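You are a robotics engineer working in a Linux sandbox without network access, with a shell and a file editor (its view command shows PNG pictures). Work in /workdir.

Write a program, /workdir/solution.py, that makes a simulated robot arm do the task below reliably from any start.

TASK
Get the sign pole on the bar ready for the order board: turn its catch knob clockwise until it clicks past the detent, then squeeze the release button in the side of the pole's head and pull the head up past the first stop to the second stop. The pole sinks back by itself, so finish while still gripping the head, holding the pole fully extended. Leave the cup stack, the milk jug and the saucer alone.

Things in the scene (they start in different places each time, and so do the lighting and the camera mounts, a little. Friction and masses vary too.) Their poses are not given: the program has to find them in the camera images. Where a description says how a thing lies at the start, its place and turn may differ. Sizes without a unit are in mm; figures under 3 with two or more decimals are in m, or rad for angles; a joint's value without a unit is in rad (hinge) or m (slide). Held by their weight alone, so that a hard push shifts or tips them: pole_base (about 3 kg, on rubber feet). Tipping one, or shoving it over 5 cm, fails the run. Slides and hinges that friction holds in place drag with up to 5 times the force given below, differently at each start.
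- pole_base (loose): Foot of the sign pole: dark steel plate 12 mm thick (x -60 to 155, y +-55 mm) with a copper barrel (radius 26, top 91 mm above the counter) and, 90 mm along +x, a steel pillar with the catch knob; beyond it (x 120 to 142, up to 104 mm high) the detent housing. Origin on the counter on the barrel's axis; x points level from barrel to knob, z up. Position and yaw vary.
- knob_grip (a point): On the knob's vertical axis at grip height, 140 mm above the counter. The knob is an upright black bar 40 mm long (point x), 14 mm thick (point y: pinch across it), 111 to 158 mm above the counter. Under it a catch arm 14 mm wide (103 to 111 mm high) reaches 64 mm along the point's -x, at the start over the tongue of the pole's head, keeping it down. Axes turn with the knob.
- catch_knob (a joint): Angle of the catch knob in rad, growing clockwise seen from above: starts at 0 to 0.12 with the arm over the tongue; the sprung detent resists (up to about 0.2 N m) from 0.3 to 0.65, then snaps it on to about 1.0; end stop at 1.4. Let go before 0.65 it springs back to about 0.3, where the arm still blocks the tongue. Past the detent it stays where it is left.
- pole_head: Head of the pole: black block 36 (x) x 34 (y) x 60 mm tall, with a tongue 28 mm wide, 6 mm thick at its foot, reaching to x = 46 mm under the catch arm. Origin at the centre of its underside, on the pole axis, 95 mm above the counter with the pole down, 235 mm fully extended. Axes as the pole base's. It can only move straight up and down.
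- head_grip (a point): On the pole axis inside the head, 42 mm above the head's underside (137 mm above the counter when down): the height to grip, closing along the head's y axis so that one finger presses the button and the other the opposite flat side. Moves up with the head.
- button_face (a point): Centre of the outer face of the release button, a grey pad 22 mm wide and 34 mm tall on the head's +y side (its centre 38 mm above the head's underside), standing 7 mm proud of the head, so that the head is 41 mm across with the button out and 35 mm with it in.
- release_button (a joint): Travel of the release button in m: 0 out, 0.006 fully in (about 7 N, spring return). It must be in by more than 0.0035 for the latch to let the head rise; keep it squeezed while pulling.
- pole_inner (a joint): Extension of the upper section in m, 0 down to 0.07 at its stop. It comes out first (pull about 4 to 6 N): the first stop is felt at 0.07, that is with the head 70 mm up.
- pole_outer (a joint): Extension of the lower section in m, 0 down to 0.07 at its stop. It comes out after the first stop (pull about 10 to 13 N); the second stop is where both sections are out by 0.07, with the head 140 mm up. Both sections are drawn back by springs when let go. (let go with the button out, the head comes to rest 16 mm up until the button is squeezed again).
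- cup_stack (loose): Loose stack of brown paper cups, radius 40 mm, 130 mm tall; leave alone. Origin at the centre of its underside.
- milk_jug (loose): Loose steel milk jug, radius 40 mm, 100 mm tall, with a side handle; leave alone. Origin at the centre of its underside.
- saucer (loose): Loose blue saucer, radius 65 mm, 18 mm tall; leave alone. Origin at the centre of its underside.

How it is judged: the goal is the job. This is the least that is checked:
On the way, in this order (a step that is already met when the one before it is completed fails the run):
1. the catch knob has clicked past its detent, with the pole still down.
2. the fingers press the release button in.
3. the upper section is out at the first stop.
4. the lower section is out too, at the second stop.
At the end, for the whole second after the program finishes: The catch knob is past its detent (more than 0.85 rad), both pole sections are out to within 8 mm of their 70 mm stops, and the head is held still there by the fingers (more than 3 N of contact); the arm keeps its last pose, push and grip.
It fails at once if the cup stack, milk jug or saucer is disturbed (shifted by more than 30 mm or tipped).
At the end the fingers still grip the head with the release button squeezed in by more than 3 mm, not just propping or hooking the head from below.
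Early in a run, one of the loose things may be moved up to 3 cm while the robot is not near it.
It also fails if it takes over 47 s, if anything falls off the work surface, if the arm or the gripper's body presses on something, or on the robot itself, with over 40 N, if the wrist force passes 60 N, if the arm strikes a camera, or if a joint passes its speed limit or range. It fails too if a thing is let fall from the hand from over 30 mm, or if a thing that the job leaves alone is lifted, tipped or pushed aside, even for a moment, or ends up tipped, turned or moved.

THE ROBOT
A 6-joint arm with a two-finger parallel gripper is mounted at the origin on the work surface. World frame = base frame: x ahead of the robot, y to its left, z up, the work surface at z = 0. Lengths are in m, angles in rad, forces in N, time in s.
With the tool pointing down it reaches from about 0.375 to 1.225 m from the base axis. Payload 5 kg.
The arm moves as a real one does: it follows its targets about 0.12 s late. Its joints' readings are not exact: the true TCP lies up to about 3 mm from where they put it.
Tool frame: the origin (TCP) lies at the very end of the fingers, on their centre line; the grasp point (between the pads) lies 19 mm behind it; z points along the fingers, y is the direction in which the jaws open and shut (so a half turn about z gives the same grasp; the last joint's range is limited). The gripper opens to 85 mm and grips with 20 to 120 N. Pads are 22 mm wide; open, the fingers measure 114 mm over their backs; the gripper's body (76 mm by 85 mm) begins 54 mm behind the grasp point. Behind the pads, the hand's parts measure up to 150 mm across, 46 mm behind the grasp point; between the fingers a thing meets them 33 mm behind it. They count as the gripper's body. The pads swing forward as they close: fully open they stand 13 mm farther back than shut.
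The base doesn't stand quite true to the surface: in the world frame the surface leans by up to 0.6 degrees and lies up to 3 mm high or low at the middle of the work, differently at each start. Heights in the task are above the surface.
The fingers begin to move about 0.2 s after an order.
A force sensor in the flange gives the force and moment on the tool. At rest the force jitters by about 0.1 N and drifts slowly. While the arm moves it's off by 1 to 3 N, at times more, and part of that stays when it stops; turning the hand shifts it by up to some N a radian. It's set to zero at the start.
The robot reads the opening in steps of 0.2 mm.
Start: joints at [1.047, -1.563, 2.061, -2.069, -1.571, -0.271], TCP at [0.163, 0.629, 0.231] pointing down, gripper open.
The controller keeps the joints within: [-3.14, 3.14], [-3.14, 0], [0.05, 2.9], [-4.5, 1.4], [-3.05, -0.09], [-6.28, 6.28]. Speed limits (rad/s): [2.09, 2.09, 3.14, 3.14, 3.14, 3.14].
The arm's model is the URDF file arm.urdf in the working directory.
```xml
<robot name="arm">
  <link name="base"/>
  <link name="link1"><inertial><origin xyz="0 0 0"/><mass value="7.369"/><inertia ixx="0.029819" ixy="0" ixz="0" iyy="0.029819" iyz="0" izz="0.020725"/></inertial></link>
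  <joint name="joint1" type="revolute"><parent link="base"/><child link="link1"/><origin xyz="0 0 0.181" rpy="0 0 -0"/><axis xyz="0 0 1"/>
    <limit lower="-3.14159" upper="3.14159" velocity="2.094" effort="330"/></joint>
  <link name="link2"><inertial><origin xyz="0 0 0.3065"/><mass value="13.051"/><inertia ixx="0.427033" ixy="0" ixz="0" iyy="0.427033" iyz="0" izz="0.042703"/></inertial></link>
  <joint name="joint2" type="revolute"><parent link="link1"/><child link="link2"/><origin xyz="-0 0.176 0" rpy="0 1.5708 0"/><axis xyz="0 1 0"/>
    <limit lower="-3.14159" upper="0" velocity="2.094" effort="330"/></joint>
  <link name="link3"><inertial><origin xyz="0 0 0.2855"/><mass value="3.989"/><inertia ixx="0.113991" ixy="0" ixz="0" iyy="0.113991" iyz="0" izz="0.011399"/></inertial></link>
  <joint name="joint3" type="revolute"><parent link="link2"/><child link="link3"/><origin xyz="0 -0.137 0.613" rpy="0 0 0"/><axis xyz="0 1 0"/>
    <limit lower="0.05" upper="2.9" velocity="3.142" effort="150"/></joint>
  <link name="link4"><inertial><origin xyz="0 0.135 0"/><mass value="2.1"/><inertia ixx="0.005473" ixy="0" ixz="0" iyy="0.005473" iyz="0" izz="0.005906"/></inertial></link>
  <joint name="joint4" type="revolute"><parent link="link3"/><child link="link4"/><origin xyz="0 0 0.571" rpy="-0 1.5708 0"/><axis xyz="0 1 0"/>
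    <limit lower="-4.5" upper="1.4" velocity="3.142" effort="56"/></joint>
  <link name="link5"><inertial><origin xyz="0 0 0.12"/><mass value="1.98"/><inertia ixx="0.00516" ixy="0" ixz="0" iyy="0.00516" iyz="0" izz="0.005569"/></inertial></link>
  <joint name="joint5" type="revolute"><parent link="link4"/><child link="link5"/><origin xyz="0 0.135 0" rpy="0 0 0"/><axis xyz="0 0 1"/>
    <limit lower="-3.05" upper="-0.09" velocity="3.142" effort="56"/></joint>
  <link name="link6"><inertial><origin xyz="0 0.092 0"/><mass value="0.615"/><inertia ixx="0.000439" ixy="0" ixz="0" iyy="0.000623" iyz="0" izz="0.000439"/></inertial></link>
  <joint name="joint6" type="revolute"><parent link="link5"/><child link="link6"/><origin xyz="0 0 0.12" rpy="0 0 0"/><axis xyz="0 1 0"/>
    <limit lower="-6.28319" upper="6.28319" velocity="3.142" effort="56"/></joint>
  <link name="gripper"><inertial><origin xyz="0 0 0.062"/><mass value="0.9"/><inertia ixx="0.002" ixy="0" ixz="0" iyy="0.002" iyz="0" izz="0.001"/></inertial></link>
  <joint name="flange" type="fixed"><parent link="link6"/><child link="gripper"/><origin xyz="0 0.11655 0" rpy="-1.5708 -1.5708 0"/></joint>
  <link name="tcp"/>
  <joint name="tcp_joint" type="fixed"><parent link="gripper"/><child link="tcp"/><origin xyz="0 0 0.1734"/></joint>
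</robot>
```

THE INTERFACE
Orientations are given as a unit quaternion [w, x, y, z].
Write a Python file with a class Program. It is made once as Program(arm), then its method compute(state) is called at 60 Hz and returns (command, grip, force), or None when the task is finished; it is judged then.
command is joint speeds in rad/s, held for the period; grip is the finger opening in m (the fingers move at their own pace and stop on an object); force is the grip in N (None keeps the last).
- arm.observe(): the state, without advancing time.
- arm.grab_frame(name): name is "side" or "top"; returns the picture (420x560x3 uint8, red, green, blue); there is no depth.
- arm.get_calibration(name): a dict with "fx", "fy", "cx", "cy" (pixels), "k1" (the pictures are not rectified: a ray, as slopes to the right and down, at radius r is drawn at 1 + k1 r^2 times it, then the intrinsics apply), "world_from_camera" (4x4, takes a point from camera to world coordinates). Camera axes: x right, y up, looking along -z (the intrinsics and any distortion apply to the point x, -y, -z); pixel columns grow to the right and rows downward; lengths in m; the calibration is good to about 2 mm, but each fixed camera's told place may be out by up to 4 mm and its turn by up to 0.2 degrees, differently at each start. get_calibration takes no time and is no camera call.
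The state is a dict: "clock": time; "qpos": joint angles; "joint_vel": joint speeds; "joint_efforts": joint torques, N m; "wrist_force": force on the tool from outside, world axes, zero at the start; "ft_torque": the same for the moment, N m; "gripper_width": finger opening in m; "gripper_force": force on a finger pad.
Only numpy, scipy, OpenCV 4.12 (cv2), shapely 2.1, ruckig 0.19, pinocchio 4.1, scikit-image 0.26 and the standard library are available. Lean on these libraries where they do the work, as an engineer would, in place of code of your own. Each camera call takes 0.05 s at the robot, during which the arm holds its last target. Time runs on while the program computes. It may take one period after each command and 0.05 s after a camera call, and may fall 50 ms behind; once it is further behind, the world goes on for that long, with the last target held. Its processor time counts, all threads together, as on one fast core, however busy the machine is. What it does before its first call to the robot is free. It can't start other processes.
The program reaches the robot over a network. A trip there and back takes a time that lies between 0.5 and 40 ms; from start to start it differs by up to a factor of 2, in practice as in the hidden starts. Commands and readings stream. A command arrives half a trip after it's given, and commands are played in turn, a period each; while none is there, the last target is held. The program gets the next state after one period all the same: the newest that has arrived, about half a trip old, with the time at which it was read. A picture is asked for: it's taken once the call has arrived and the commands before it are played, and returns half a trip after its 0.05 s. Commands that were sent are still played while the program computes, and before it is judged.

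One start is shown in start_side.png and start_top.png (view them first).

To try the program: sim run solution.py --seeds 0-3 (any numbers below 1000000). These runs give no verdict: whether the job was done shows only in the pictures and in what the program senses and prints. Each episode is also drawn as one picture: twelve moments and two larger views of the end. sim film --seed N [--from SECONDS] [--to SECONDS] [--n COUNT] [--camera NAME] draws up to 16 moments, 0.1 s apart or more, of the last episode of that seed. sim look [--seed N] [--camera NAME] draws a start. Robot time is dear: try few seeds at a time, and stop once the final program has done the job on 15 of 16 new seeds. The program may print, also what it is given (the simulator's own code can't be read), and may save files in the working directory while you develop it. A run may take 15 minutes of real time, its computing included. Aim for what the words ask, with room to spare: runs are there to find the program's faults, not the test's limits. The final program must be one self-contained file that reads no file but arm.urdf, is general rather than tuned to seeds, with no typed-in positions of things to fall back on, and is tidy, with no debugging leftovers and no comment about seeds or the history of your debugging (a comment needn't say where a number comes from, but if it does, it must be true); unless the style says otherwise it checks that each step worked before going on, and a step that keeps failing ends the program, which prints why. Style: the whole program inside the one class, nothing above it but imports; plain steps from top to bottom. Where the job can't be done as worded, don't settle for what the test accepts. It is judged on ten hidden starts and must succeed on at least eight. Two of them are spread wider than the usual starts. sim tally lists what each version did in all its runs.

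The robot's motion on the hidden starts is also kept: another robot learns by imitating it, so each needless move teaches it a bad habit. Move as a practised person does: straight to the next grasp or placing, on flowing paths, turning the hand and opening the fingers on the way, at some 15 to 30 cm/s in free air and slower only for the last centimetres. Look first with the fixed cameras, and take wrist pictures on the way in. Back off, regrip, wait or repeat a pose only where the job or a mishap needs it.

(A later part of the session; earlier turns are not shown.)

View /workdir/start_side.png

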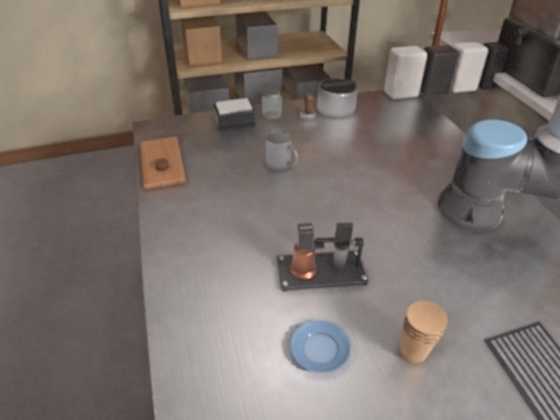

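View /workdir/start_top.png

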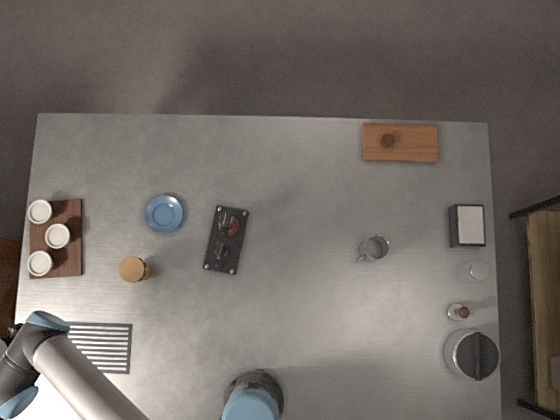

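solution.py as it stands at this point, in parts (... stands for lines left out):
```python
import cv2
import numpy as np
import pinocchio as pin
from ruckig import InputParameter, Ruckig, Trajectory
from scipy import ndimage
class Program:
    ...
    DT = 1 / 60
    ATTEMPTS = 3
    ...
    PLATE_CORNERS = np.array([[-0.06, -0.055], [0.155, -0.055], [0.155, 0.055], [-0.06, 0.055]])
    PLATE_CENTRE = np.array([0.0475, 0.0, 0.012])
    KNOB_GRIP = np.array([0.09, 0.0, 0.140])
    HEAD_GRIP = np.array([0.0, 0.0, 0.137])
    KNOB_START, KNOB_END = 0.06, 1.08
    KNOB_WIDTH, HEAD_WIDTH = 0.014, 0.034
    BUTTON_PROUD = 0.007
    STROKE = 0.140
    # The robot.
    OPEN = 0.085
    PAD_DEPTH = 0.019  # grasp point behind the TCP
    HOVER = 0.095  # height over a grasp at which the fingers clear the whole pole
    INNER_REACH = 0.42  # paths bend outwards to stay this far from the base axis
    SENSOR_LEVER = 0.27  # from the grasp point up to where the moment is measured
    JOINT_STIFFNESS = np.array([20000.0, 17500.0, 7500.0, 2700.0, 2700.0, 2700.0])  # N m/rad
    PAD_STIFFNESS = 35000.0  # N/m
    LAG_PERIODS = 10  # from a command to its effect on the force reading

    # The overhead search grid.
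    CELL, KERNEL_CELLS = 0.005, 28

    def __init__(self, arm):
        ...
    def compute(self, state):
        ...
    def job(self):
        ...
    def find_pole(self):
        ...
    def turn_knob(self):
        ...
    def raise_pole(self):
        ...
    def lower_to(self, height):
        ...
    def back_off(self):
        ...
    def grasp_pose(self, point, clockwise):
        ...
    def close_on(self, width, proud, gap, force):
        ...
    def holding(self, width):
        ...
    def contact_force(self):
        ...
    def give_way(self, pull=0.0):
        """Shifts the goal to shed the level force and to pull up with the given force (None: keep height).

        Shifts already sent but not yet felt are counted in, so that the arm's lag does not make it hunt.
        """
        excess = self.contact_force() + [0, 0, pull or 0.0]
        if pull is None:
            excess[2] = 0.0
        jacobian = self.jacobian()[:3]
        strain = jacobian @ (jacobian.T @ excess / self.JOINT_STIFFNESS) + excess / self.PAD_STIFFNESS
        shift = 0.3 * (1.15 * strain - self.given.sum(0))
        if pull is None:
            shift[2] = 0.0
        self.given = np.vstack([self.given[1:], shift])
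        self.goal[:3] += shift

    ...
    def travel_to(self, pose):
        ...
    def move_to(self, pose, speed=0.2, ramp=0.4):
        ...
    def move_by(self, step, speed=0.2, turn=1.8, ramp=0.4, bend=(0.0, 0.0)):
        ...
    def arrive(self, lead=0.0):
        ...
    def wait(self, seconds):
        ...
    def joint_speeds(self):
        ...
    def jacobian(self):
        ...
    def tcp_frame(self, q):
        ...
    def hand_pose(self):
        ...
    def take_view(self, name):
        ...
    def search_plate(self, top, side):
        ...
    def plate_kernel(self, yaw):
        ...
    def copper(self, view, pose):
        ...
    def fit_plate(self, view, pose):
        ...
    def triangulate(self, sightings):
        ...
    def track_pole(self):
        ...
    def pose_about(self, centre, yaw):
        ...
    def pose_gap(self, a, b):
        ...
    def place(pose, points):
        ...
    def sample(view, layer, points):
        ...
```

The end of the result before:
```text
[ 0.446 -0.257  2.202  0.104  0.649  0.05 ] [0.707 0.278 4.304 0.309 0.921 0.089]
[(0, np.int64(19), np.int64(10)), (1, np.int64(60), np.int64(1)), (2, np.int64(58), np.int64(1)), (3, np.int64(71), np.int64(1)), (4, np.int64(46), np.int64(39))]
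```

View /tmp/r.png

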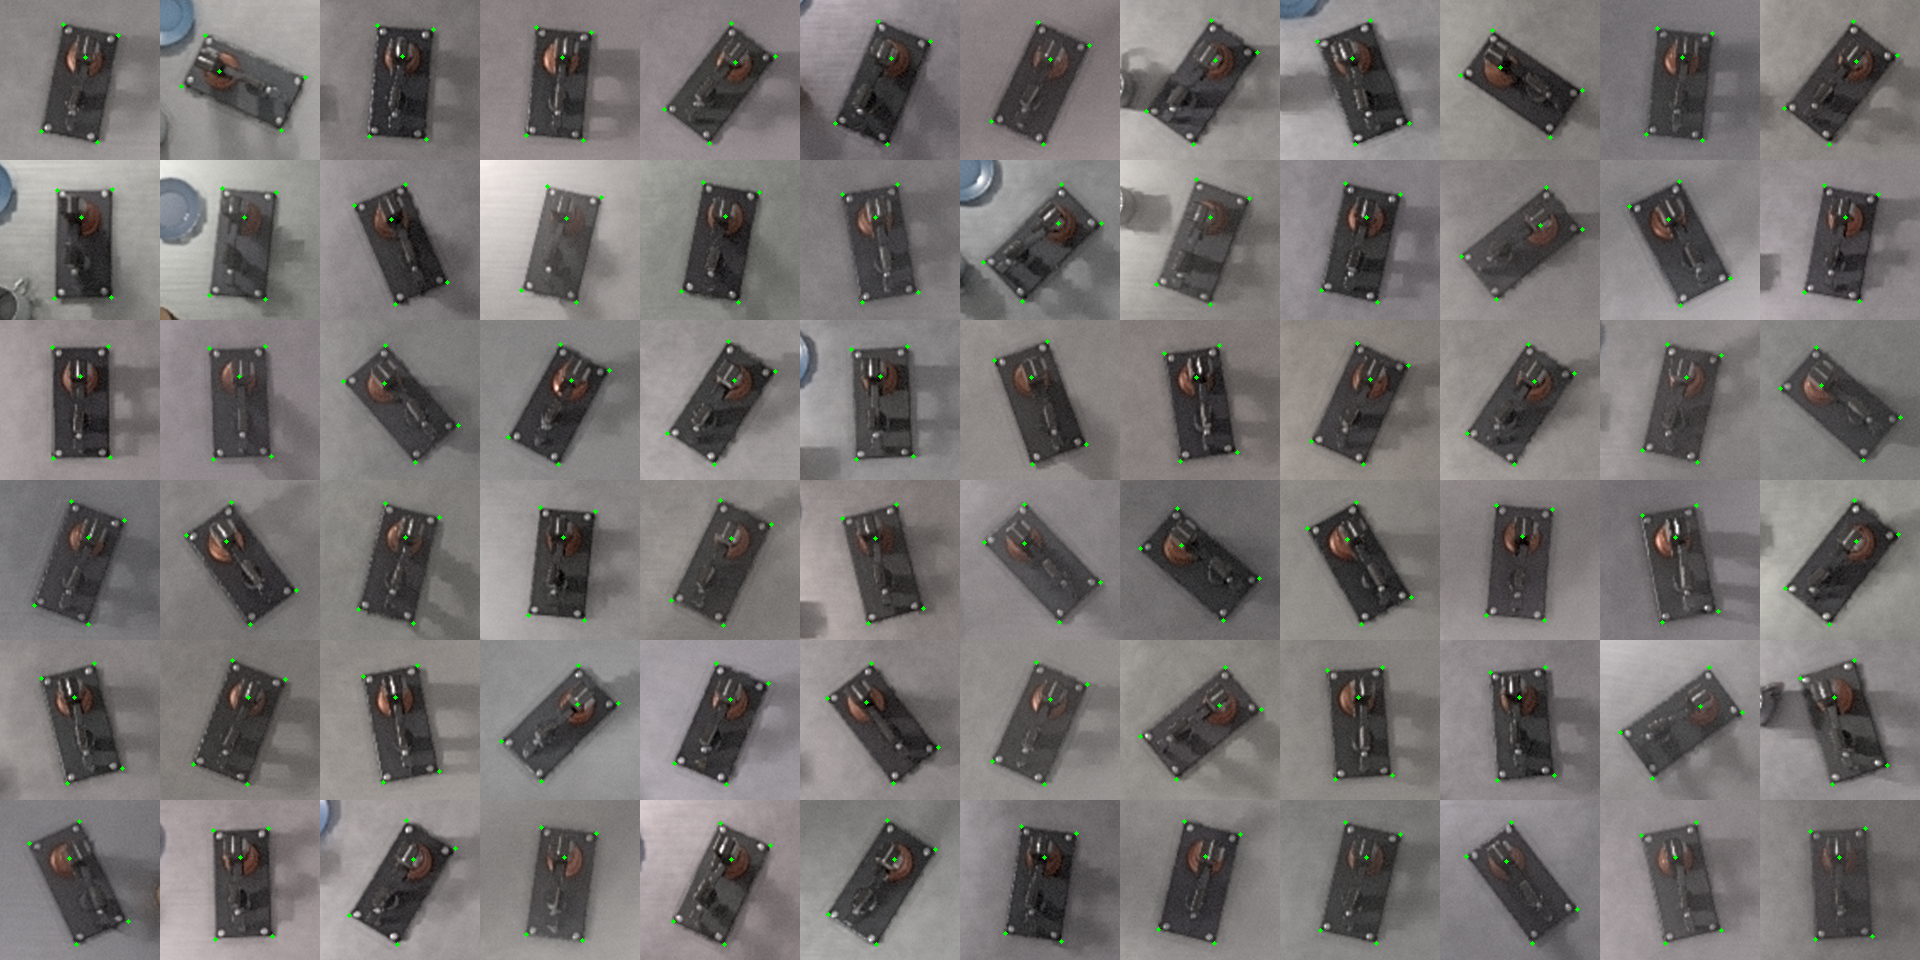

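```bash
cd /workdir; sim run dev.py --seeds 60; python3 plot.py -1; cp /tmp/p.png /tmp/p0.png; sim run dev.py --seeds 46
cat dev.py > mis1.py; cat >> mis1.py <<'E'
    blind=2
    def track_pole(s):
        s.blind-=1
        return 0.0 if s.blind>=0 else super().track_pole()
E
sim run mis1.py --seeds 1; python3 plot.py -1 3;  cp /tmp/p.png /tmp/p1.png
cat dev.py > mis2.py; cat >> mis2.py <<'E'
    ATTEMPTS=2
    def turn_knob(s):
        s.travel_to(s.grasp_pose(s.HEAD_GRIP,0)+[0,0,s.HOVER,0]); yield from s.arrive(); s.track_pole()
E
sim run mis2.py --seeds 8; python3 plot.py -1 3
```

View /tmp/p0.png

View /tmp/p1.png

View /tmp/p.png

```text
seed 60: ran (14.35 s, 0.07 s of it while the program computed)
  peaks (forces smoothed over 0.04 s; joint_speed as a share of its limit): {'wrist_N': 17.42, 'joint_speed': 0.56}
  printed:
      fit 0.0 [ 0.5415 -0.2603 -2.7013] 0.77
      fit 0.0 [ 0.5353 -0.2495 -2.7133] 0.34
    Pole at x 0.537, y -0.256, yaw -2.70
      fit 4.08 [ 0.5506 -0.2383 -2.7173] 0.37
    The pole has moved by 19 mm
      fit 4.86 [ 0.5505 -0.2382 -2.7253] 0.36
      centre 1.1259999999999997 0.016252
      fit 6.2 [ 0.5506 -0.2384 -2.7093] 0.35
    Knob turned: click 0.29 N m, axis 1.2 mm from where it was seen
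      err base [0.9718 0.6325]
      centre -0.6975000000000011 0.046605
    Pole held 141.0 mm up with 13.6 N (springs 10.9 N), fingers 33.5 mm apart
      Tz 0.18 lat 7.8
seed 60 drawn, picture: /workdir/pics/film_13_60.png
1 run
seed 46: ran (14.16 s)
  peaks (forces smoothed over 0.04 s; joint_speed as a share of its limit): {'wrist_N': 15.6, 'joint_speed': 0.56}
  printed:
      fit 0.0 [ 0.6271 -0.1259 -2.9711] 0.66
      fit 0.0 [ 0.6266 -0.1167 -2.9791] 0.35
    Pole at x 0.626, y -0.122, yaw -2.97
      fit 3.59 [ 0.6163 -0.1003 -2.9711] 0.33
    The pole has moved by 19 mm
      fit 4.38 [ 0.6163 -0.1005 -2.9751] 0.34
      centre -4.711000000000001 0.023422000000000002
      fit 5.72 [ 0.6163 -0.1005 -2.9751] 0.34
    Knob turned: click 0.26 N m, axis 4.9 mm from where it was seen
      err base [ 2.0197 -4.4839]
      centre -0.4585000000000015 0.047083
    Pole held 141.0 mm up with 13.0 N (springs 10.5 N), fingers 33.5 mm apart
      Tz 0.05 lat 11.1
seed 46 drawn, picture: /workdir/pics/film_14_46.png
1 run
seed 1: ran (17.56 s, 0.05 s of it while the program computed)
  peaks (forces smoothed over 0.04 s; joint_speed as a share of its limit): {'wrist_N': 20.08, 'joint_speed': 0.56}
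  printed:
      fit 0.0 [ 0.5218  0.2972 -1.9951] 0.73
      fit 0.0 [ 0.5272  0.288  -2.0031] 0.65
    Pole at x 0.525, y 0.292, yaw -2.00
      centre -12.478500000000002 0.038957
      fit 5.53 [ 0.5279  0.2911 -2.1271] 0.63
    The pole has moved by 12 mm
    turn_knob: the pole moved while the fingers closed
      fit 7.13 [ 0.5275  0.2908 -2.1231] 0.65
      fit 7.58 [ 0.5275  0.2908 -2.1231] 0.65
      fit 8.37 [ 0.5275  0.2908 -2.1231] 0.65
      err base [-3.1243 -1.0766]
      centre 3.277 0.020554
      fit 9.71 [ 0.5271  0.2911 -2.1231] 0.64
    Knob turned: click 0.30 N m, axis 3.7 mm from where it was seen
      err base [2.5355 2.7107]
      centre 0.8559999999999982 0.049712
    Pole held 140.6 mm up with 13.2 N (springs 10.6 N), fingers 33.5 mm apart
      Tz -0.4 lat 16.4
seed 1 drawn, picture: /workdir/pics/film_15_1.png
1 run
seed 8: ran (14.34 s)
  peaks (forces smoothed over 0.04 s; joint_speed as a share of its limit): {'wrist_N': 29.89, 'joint_speed': 0.18}
  printed:
      fit 0.0 [ 0.509   0.1928 -2.7373] 0.85
      fit 0.0 [ 0.5046  0.1904 -2.7253] 0.52
    Pole at x 0.507, y 0.192, yaw -2.74
      fit 3.73 [ 0.52    0.1928 -2.7373] 0.53
    The pole has moved by 15 mm
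      centre -5.1075 0.044215000000000004
    raise_pole: the head stuck or slipped on the way up
      fit 8.35 [ 0.5211  0.1927 -2.7373] 0.56
      err base [-0.  0.]
      centre -4.3904999999999985 0.042781
    raise_pole: the head stuck or slipped on the way up
      fit 12.98 [ 0.5218  0.1923 -2.7293] 0.55
    The pole has moved by 2 mm
    Giving up after 2 tries: the head stuck or slipped on the way up
      Tz -0.04 lat 12.0
seed 8 drawn, picture: /workdir/pics/film_16_8.png
1 run
```

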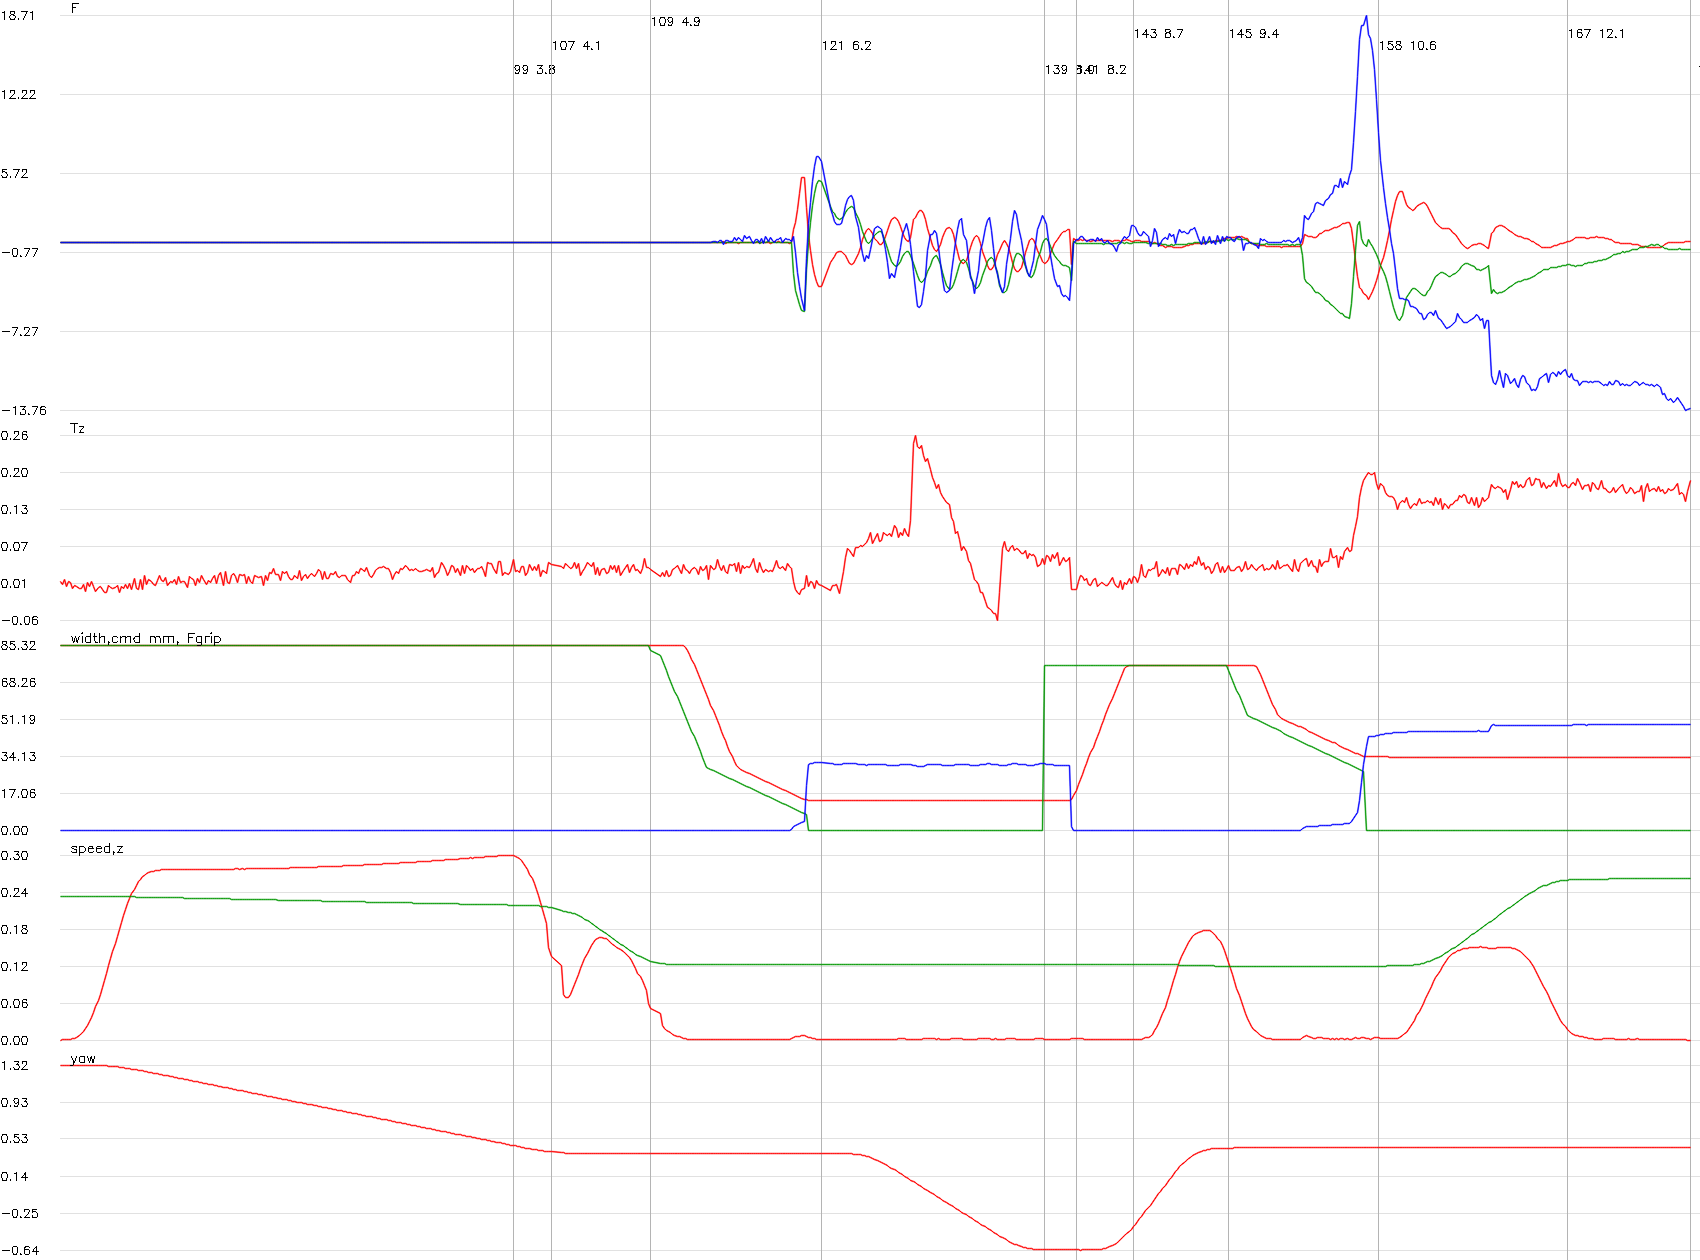

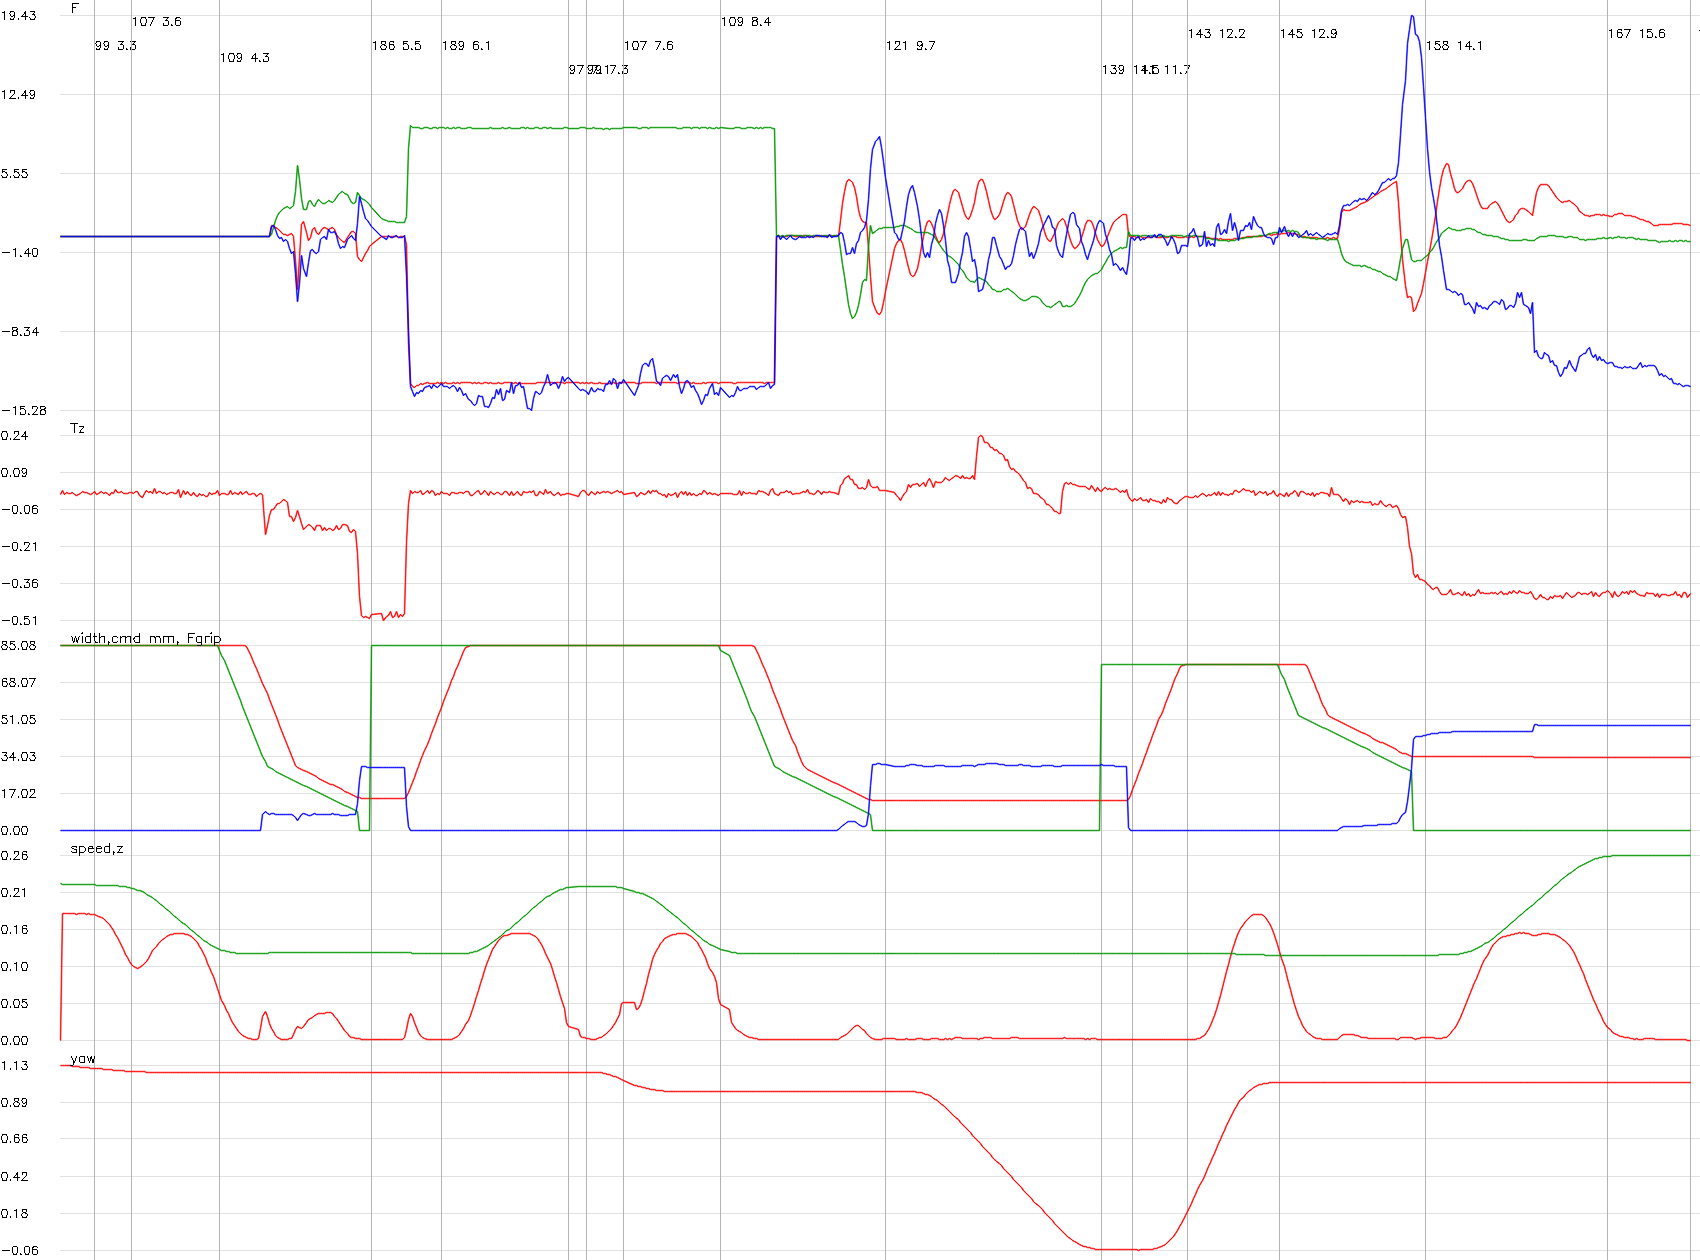

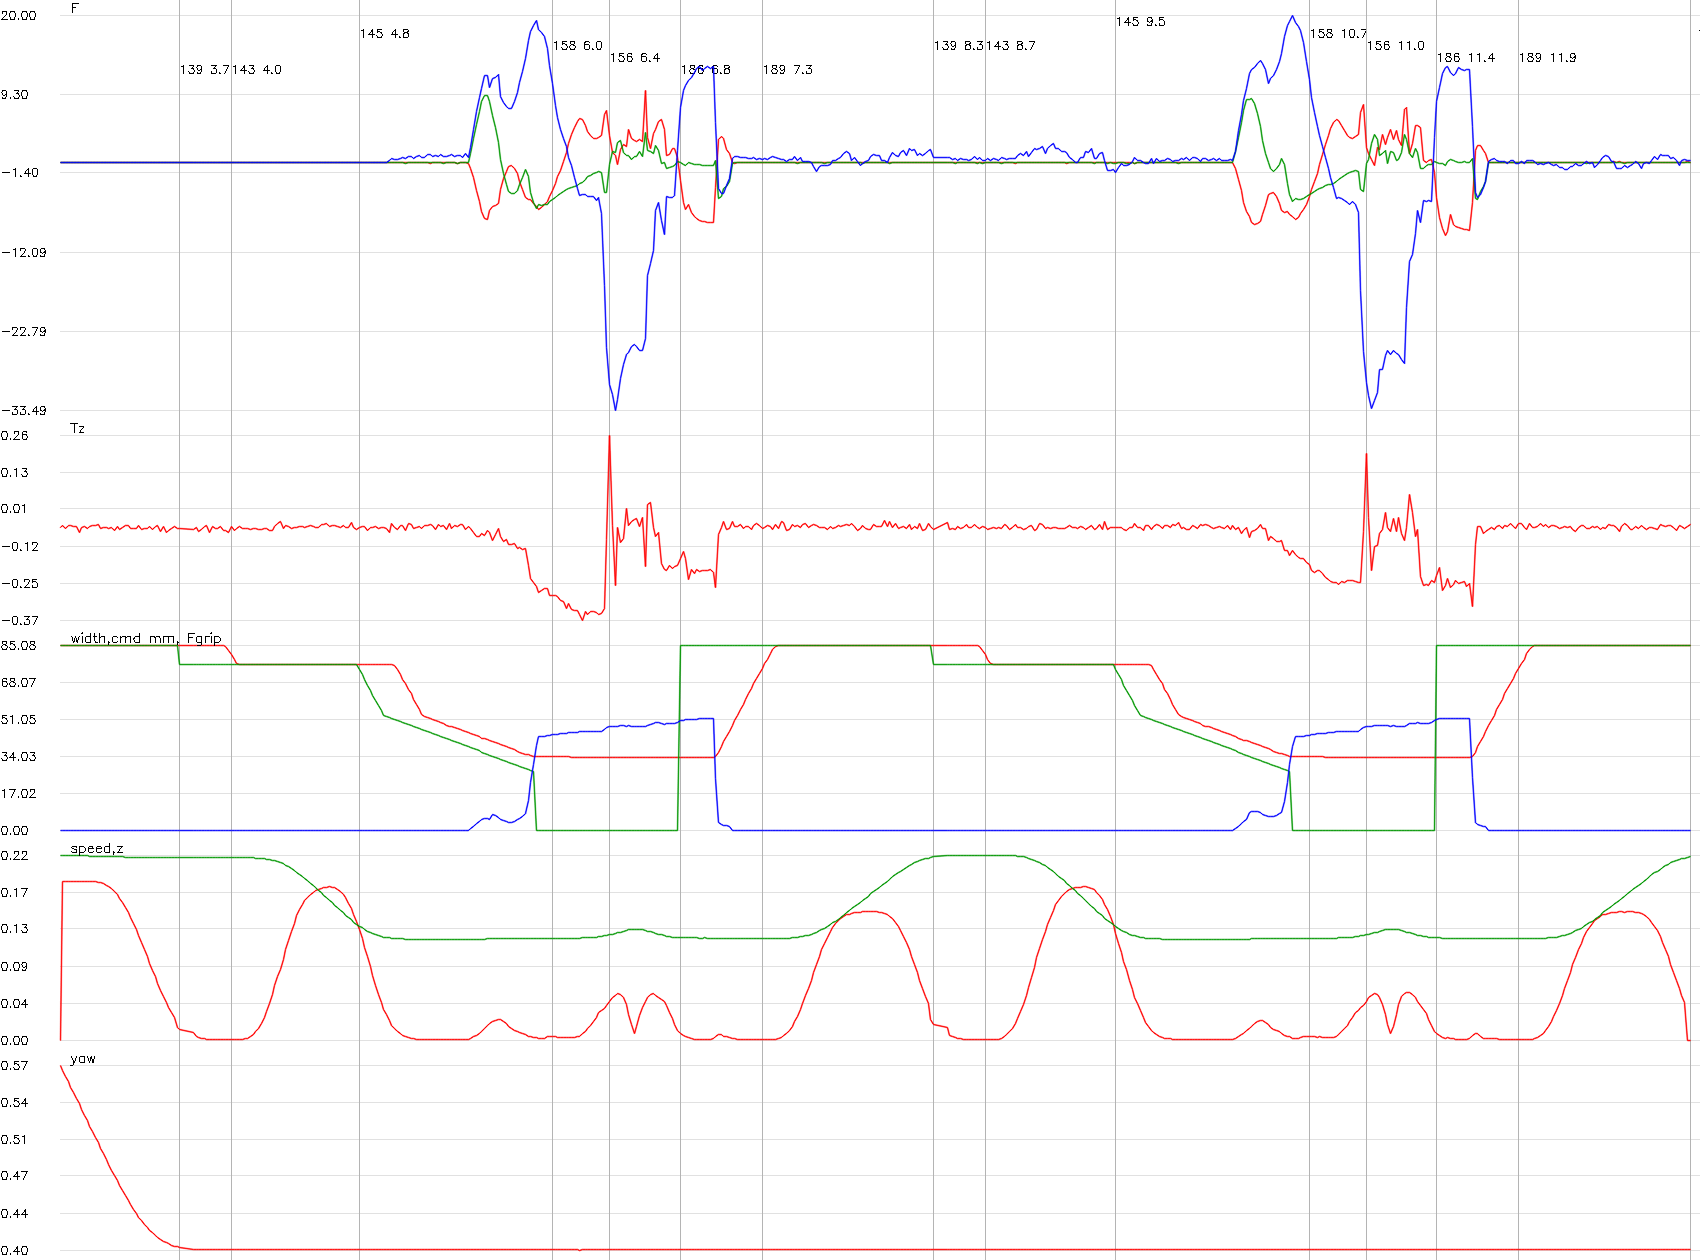

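```bash
cd /workdir; python3 - <<'E'
s=open('solution.py').read()
def rep(a,b):
    global s
    assert s.count(a)==1,a
    s=s.replace(a,b)
rep("PAD_STIFFNESS = 35000.0  # N/m","PAD_STIFFNESS = 70000.0  # N/m, set high to keep the force loop calm")
rep("0.3 * (1.15 * strain","0.25 * (1.25 * strain")
open('solution.py','w').write(s)
E
sim run dev.py --seeds 60; python3 plot.py -1 5; sed -n 1,290p solution.py; awk 'length>120' solution.py
```

View /tmp/p.png

```text
seed 60: ran (14.37 s)
  peaks (forces smoothed over 0.04 s; joint_speed as a share of its limit): {'wrist_N': 17.73, 'joint_speed': 0.56}
  printed:
      fit 0.0 [ 0.5415 -0.2603 -2.7013] 0.77
      fit 0.0 [ 0.5353 -0.2495 -2.7133] 0.34
    Pole at x 0.537, y -0.256, yaw -2.70
      fit 4.0 [ 0.5501 -0.2385 -2.7173] 0.38
    The pole has moved by 18 mm
      fit 4.78 [ 0.5506 -0.2383 -2.7173] 0.37
      centre 1.1259999999999997 0.016252
      fit 6.12 [ 0.551  -0.2381 -2.7173] 0.35
    Knob turned: click 0.30 N m, axis 0.8 mm from where it was seen
      err base [0.4426 0.713 ]
      centre -0.6975000000000011 0.046605
    Pole held 141.0 mm up with 14.2 N (springs 11.6 N), fingers 33.5 mm apart
      Tz 0.16 lat 7.7
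seed 60 drawn, picture: /workdir/pics/film_17_60.png
1 run
import cv2
import numpy as np
import pinocchio as pin
from ruckig import InputParameter, Ruckig, Trajectory
from scipy import ndimage


class Program:
    """Finds the sign pole, turns its catch knob, then squeezes its head and pulls it fully up.

    The steps are generators that yield once per control period and return None or what went wrong.
    A hand pose is (x, y, z, yaw) with the tool pointing down; a pole pose is (x, y, yaw).
    """

    DT = 1 / 60
    ATTEMPTS = 3

    # The pole, in the frame of its base.
    PLATE_CORNERS = np.array([[-0.06, -0.055], [0.155, -0.055], [0.155, 0.055], [-0.06, 0.055]])
    PLATE_CENTRE = np.array([0.0475, 0.0, 0.012])
    KNOB_GRIP = np.array([0.09, 0.0, 0.140])
    HEAD_GRIP = np.array([0.0, 0.0, 0.137])
    KNOB_START, KNOB_END = 0.06, 1.08
    KNOB_WIDTH, HEAD_WIDTH = 0.014, 0.034
    BUTTON_PROUD = 0.007
    STROKE = 0.140

    # The robot.
    OPEN = 0.085
    PAD_DEPTH = 0.019  # grasp point behind the TCP
    HOVER = 0.095  # height over a grasp at which the fingers clear the whole pole
    INNER_REACH = 0.42  # paths bend outwards to stay this far from the base axis
    SENSOR_LEVER = 0.27  # from the grasp point up to where the moment is measured
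    JOINT_STIFFNESS = np.array([20000.0, 17500.0, 7500.0, 2700.0, 2700.0, 2700.0])  # N m/rad
    PAD_STIFFNESS = 70000.0  # N/m, set high to keep the force loop calm
    LAG_PERIODS = 10  # from a command to its effect on the force reading

    # The overhead search grid.
    CELL, KERNEL_CELLS = 0.005, 28

    def __init__(self, arm):
        cv2.setNumThreads(1)
        self.arm = arm
        self.model = pin.buildModelFromUrdf("arm.urdf")
        self.data = self.model.createData()
        self.tcp = self.model.getFrameId("tcp")
        self.yaws = np.radians(np.arange(0, 180, 5))
        self.kernels = [self.plate_kernel(yaw) for yaw in self.yaws]
        self.opening, self.squeeze = self.OPEN, 30.0
        self.legs = []
        self.pole = None
        self.script = self.job()

    def compute(self, state):
        self.state = state
        try:
            next(self.script)
        except StopIteration:
            return None
        return self.joint_speeds(), self.opening, self.squeeze

    # ------------------------------------------------------------------ the job

    def job(self):
        self.q = np.array(self.state["qpos"])
        self.goal = self.hand_pose()
        for step in (self.find_pole, self.turn_knob, self.raise_pole):
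            for _ in range(self.ATTEMPTS):
                problem = yield from step()
                if problem is None:
                    break
                print(f"{step.__name__}: {problem}")
                yield from self.back_off()
            else:
                print(f"Giving up after {self.ATTEMPTS} tries: {problem}")
                return

    def find_pole(self):
        top, side = self.take_view("top"), self.take_view("side")
        guess, copper = self.search_plate(top, side)
        top_pose, top_match = self.fit_plate(top, guess)
        side_pose, side_match = self.fit_plate(side, top_pose)
        yield
        if copper < 0.04 or top_match < 0.45:
            return "no dark plate with a copper barrel in view"
        if side_match < 0.15 or self.pose_gap(top_pose, side_pose) > 0.03:
            return "the two cameras disagree on where the pole stands"
        centre = self.triangulate([(top, top_pose), (side, side_pose)])
        self.pole = self.pose_about(centre, top_pose[2])
        self.side, self.side_pose = side, side_pose
        print(f"Pole at x {self.pole[0]:.3f}, y {self.pole[1]:.3f}, yaw {self.pole[2]:.2f}")

    def turn_knob(self):
        # Sweep in over the knob and down around it. The pole may be moved until the hand is there,
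        # so the fingers stay wide and the side camera checks at the top and the foot of the descent.
        self.travel_to(self.grasp_pose(self.KNOB_GRIP, self.KNOB_START) + [0, 0, self.HOVER, 0])
        yield from self.arrive(lead=0.5)
        self.move_by([0, 0, -self.HOVER, 0], 0.15, ramp=0.5)
        yield from self.wait(0.3)
        for lead in (0.12, 0.25):
            moved = self.track_pole()
            if moved is None:
                return "lost sight of the pole"
            if moved:
                x, y, _, yaw = self.grasp_pose(self.KNOB_GRIP, self.KNOB_START)
                self.move_to([x, y, self.goal[2], yaw], ramp=0.3)
            yield from self.arrive(lead)

        if not (yield from self.close_on(self.KNOB_WIDTH, proud=0.0, gap=0.008, force=30.0)):
            return "the fingers did not close across the knob"
        if (self.track_pole() or 0.0) > 0.008:
            return "the pole moved while the fingers closed"

        # Turn, giving way so that the hand follows the knob's own axis.
        poses, torques = [], []
        self.move_by([0, 0, 0, self.KNOB_START - self.KNOB_END], turn=0.85)
        for _ in self.arrive(lead=-0.1):
            self.give_way()
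            poses.append(self.hand_pose())
            torques.append(self.state["ft_torque"][2])
            yield
        torques = ndimage.median_filter(torques, 5)
        click = np.max(np.maximum.accumulate(torques) - torques)
        if not self.holding(self.KNOB_WIDTH) or click < 0.06:
            return "the knob did not click past its detent"

        # The axis lay midway between the pads all through the turn, which fixes the pole's place.
        poses = np.array(poses)
        jaws = np.c_[-np.sin(poses[:, 3]), np.cos(poses[:, 3])]
        axis = np.linalg.lstsq(jaws, (jaws * poses[:, :2]).sum(1), rcond=None)[0]
        error = axis - self.place(self.pole, self.KNOB_GRIP)[:2]
        self.pole[:2] += error
        print(f"Knob turned: click {click:.2f} N m, axis {1000 * np.linalg.norm(error):.1f} mm from where it was seen")

    def raise_pole(self):
        # Open, turn back, and slide over to the head: the turned knob passes between the fingers.
        self.opening = 0.076
        head = self.grasp_pose(self.HEAD_GRIP, 0.0)
        yield from self.wait(0.25)
        self.move_to([*self.goal[:3], head[3]])
        yield from self.arrive(lead=0.55)
        self.move_to(head, 0.18)
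        yield from self.arrive(lead=0.15)

        if not (yield from self.close_on(self.HEAD_WIDTH, proud=self.BUTTON_PROUD, gap=0.003, force=45.0)):
            return "the release button is not squeezed in"

        # Pull through the first stop to just short of the second; the arm gives by over a millimetre.
        foot, pulls = self.hand_pose()[2], []
        self.move_to([*self.goal[:2], foot + self.STROKE + 0.001, self.goal[3]], 0.15, ramp=0.55)
        for _ in self.arrive():
            self.give_way(pull=None)
            pulls.append(-self.contact_force()[2])
            too_hard = 14.0 if self.hand_pose()[2] - foot < 0.05 else 20.0
            if np.median(pulls[-5:]) > too_hard or not self.holding(self.HEAD_WIDTH):
                yield from self.lower_to(foot)
                return "the head stuck or slipped on the way up"
            yield

        # Lean on the second stop a little harder than the springs pull, too lightly to lift the base.
        springs = np.median(pulls[-15:])
        for _ in self.wait(4.0):
            self.give_way(pull=springs + 3.0)
            pulls.append(-self.contact_force()[2])
            if all(abs(pull - springs - 3.0) < 1.2 for pull in pulls[-12:]):
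                break
            yield
        rise = self.hand_pose()[2] - foot
        at_stop = np.median(pulls[-12:]) > springs + 1.0 and -0.004 < rise - self.STROKE < 0.008
        if not at_stop or not self.holding(self.HEAD_WIDTH):
            yield from self.lower_to(foot)
            return f"the second stop was not felt where it should be ({1000 * rise:.0f} mm up)"
        print(f"Pole held {1000 * rise:.1f} mm up with {pulls[-1]:.1f} N (springs {springs:.1f} N), "
              f"fingers {1000 * self.state['gripper_width']:.1f} mm apart")

    def lower_to(self, height):
        """Drops the moves under way and takes the hand straight down."""
        self.goal, self.legs = self.target.copy(), []
        self.move_to([*self.goal[:2], height, self.goal[3]], 0.12, ramp=0.2)
        yield from self.arrive(lead=-0.1)

    def back_off(self):
        """Lets go, rises clear of the pole and sees where it now stands, ready for another try."""
        self.opening = self.OPEN
        yield from self.arrive()
        yield from self.wait(0.5)
        clear = self.KNOB_GRIP[2] - self.PAD_DEPTH + self.HOVER
        self.move_by([0, 0, max(clear - self.goal[2], 0.0), 0], 0.15)
        yield from self.arrive()
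        if self.pole is not None:
            self.track_pole()

    def grasp_pose(self, point, clockwise):
        """The hand pose that grips a point of the pole, taking the nearer of the two half turns."""
        x, y, z = self.place(self.pole, point)
        turn = (self.pole[2] - clockwise - self.goal[3] + np.pi / 2) % np.pi - np.pi / 2
        return np.array([x, y, z - self.PAD_DEPTH, self.goal[3] + turn])

    # ------------------------------------------------------------------ touch

    def close_on(self, width, proud, gap, force):
        """Closes quickly to within a gap of a part, then gently. True if the part is held.

        The part has a button standing proud of its +y side, or none. The opening at which the
        first pad touches tells where the part's middle is, and the hand moves over to it.
        """
        self.squeeze = force
        while self.opening > width + 2 * (proud + gap):
            self.opening -= 0.14 * self.DT
            yield
        self.zero_force = np.array(self.state["wrist_force"])
        self.zero_moment = np.array(self.state["ft_torque"])
        self.given = np.zeros((self.LAG_PERIODS, 3))
        across, touched = np.array([-np.sin(self.pole[2]), np.cos(self.pole[2]), 0.0]), False
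        for _ in self.wait(1.5):
            self.opening = max(self.opening - 0.028 * self.DT, 0.0)
            push = self.contact_force() @ across
            if not touched and abs(push) > 1.0:
                touched = True
                slack = (self.state["gripper_width"] - width) / 2
                self.move_by([*((slack - proud if push > 0 else -slack) * across), 0], 0.04, ramp=0.04)
            if self.state["gripper_force"] > 0.7 * force:
                break
            yield
        self.opening = 0.0
        for _ in self.wait(0.1):
            self.give_way()
            yield
        return self.holding(width)

    def holding(self, width):
        return abs(self.state["gripper_width"] - width) < 0.0025 and self.state["gripper_force"] > 10.0

    def contact_force(self):
        """Force on the pads. Its level part comes from the moment, which drifts less as the hand turns."""
        moment = self.state["ft_torque"] - self.zero_moment
        up = self.state["wrist_force"][2] - self.zero_force[2]
        return np.array([-moment[1] / self.SENSOR_LEVER, moment[0] / self.SENSOR_LEVER, up])

    def give_way(self, pull=0.0):
        """Shifts the goal to shed the level force and to pull up with the given force (None: keep height).

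        Shifts already sent but not yet felt are counted in, so that the arm's lag does not make it hunt.
        """
        excess = self.contact_force() + [0, 0, pull or 0.0]
        if pull is None:
            excess[2] = 0.0
        jacobian = self.jacobian()[:3]
        strain = jacobian @ (jacobian.T @ excess / self.JOINT_STIFFNESS) + excess / self.PAD_STIFFNESS
        shift = 0.25 * (1.25 * strain - self.given.sum(0))
        if pull is None:
            shift[2] = 0.0
        self.given = np.vstack([self.given[1:], shift])
        self.goal[:3] += shift

    # ------------------------------------------------------------------ motion

    def travel_to(self, pose):
        """Starts a long move of about three seconds, bent outwards if it would pass close to the base."""
        step = pose - self.goal
        middle = self.goal[:2] + step[:2] / 2
        bend = middle * max(self.INNER_REACH / np.linalg.norm(middle) - 1, 0.0)
        distance = np.linalg.norm(step[:3])
        self.move_by(step, np.clip(distance / 3.0, 0.16, 0.28), ramp=0.6, bend=bend * min(distance / 0.5, 1.0))

    def move_to(self, pose, speed=0.2, ramp=0.4):
        self.move_by(np.asarray(pose) - self.goal, speed, ramp=ramp)

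    def move_by(self, step, speed=0.2, turn=1.8, ramp=0.4, bend=(0.0, 0.0)):
        """Starts a smooth leg. Legs that overlap in time add up, which rounds the corners."""
        step = np.asarray(step, float)
        rate = 1 / max(np.linalg.norm(step[:3]) / speed, abs(step[3]) / turn, 0.001)
        limits, profile = InputParameter(1), Trajectory(1)
        limits.current_position, limits.target_position = [1.0], [0.0]
        limits.max_velocity = [rate]
        limits.max_acceleration = [rate / (0.6 * ramp)]
        limits.max_jerk = [rate / (0.24 * ramp ** 2)]
        Ruckig(1).calculate(limits, profile)
        self.legs.append({"step": step, "bend": np.r_[bend, 0, 0], "profile": profile, "time": 0.0})
        self.goal = self.goal + step

    def arrive(self, lead=0.0):
        """Runs until the legs under way are within lead seconds of their end."""
        left = max((leg["profile"].duration - leg["time"] for leg in self.legs), default=0.0)
        return self.wait(left - lead)

    def wait(self, seconds):
        for _ in range(round(seconds / self.DT)):
            yield
```

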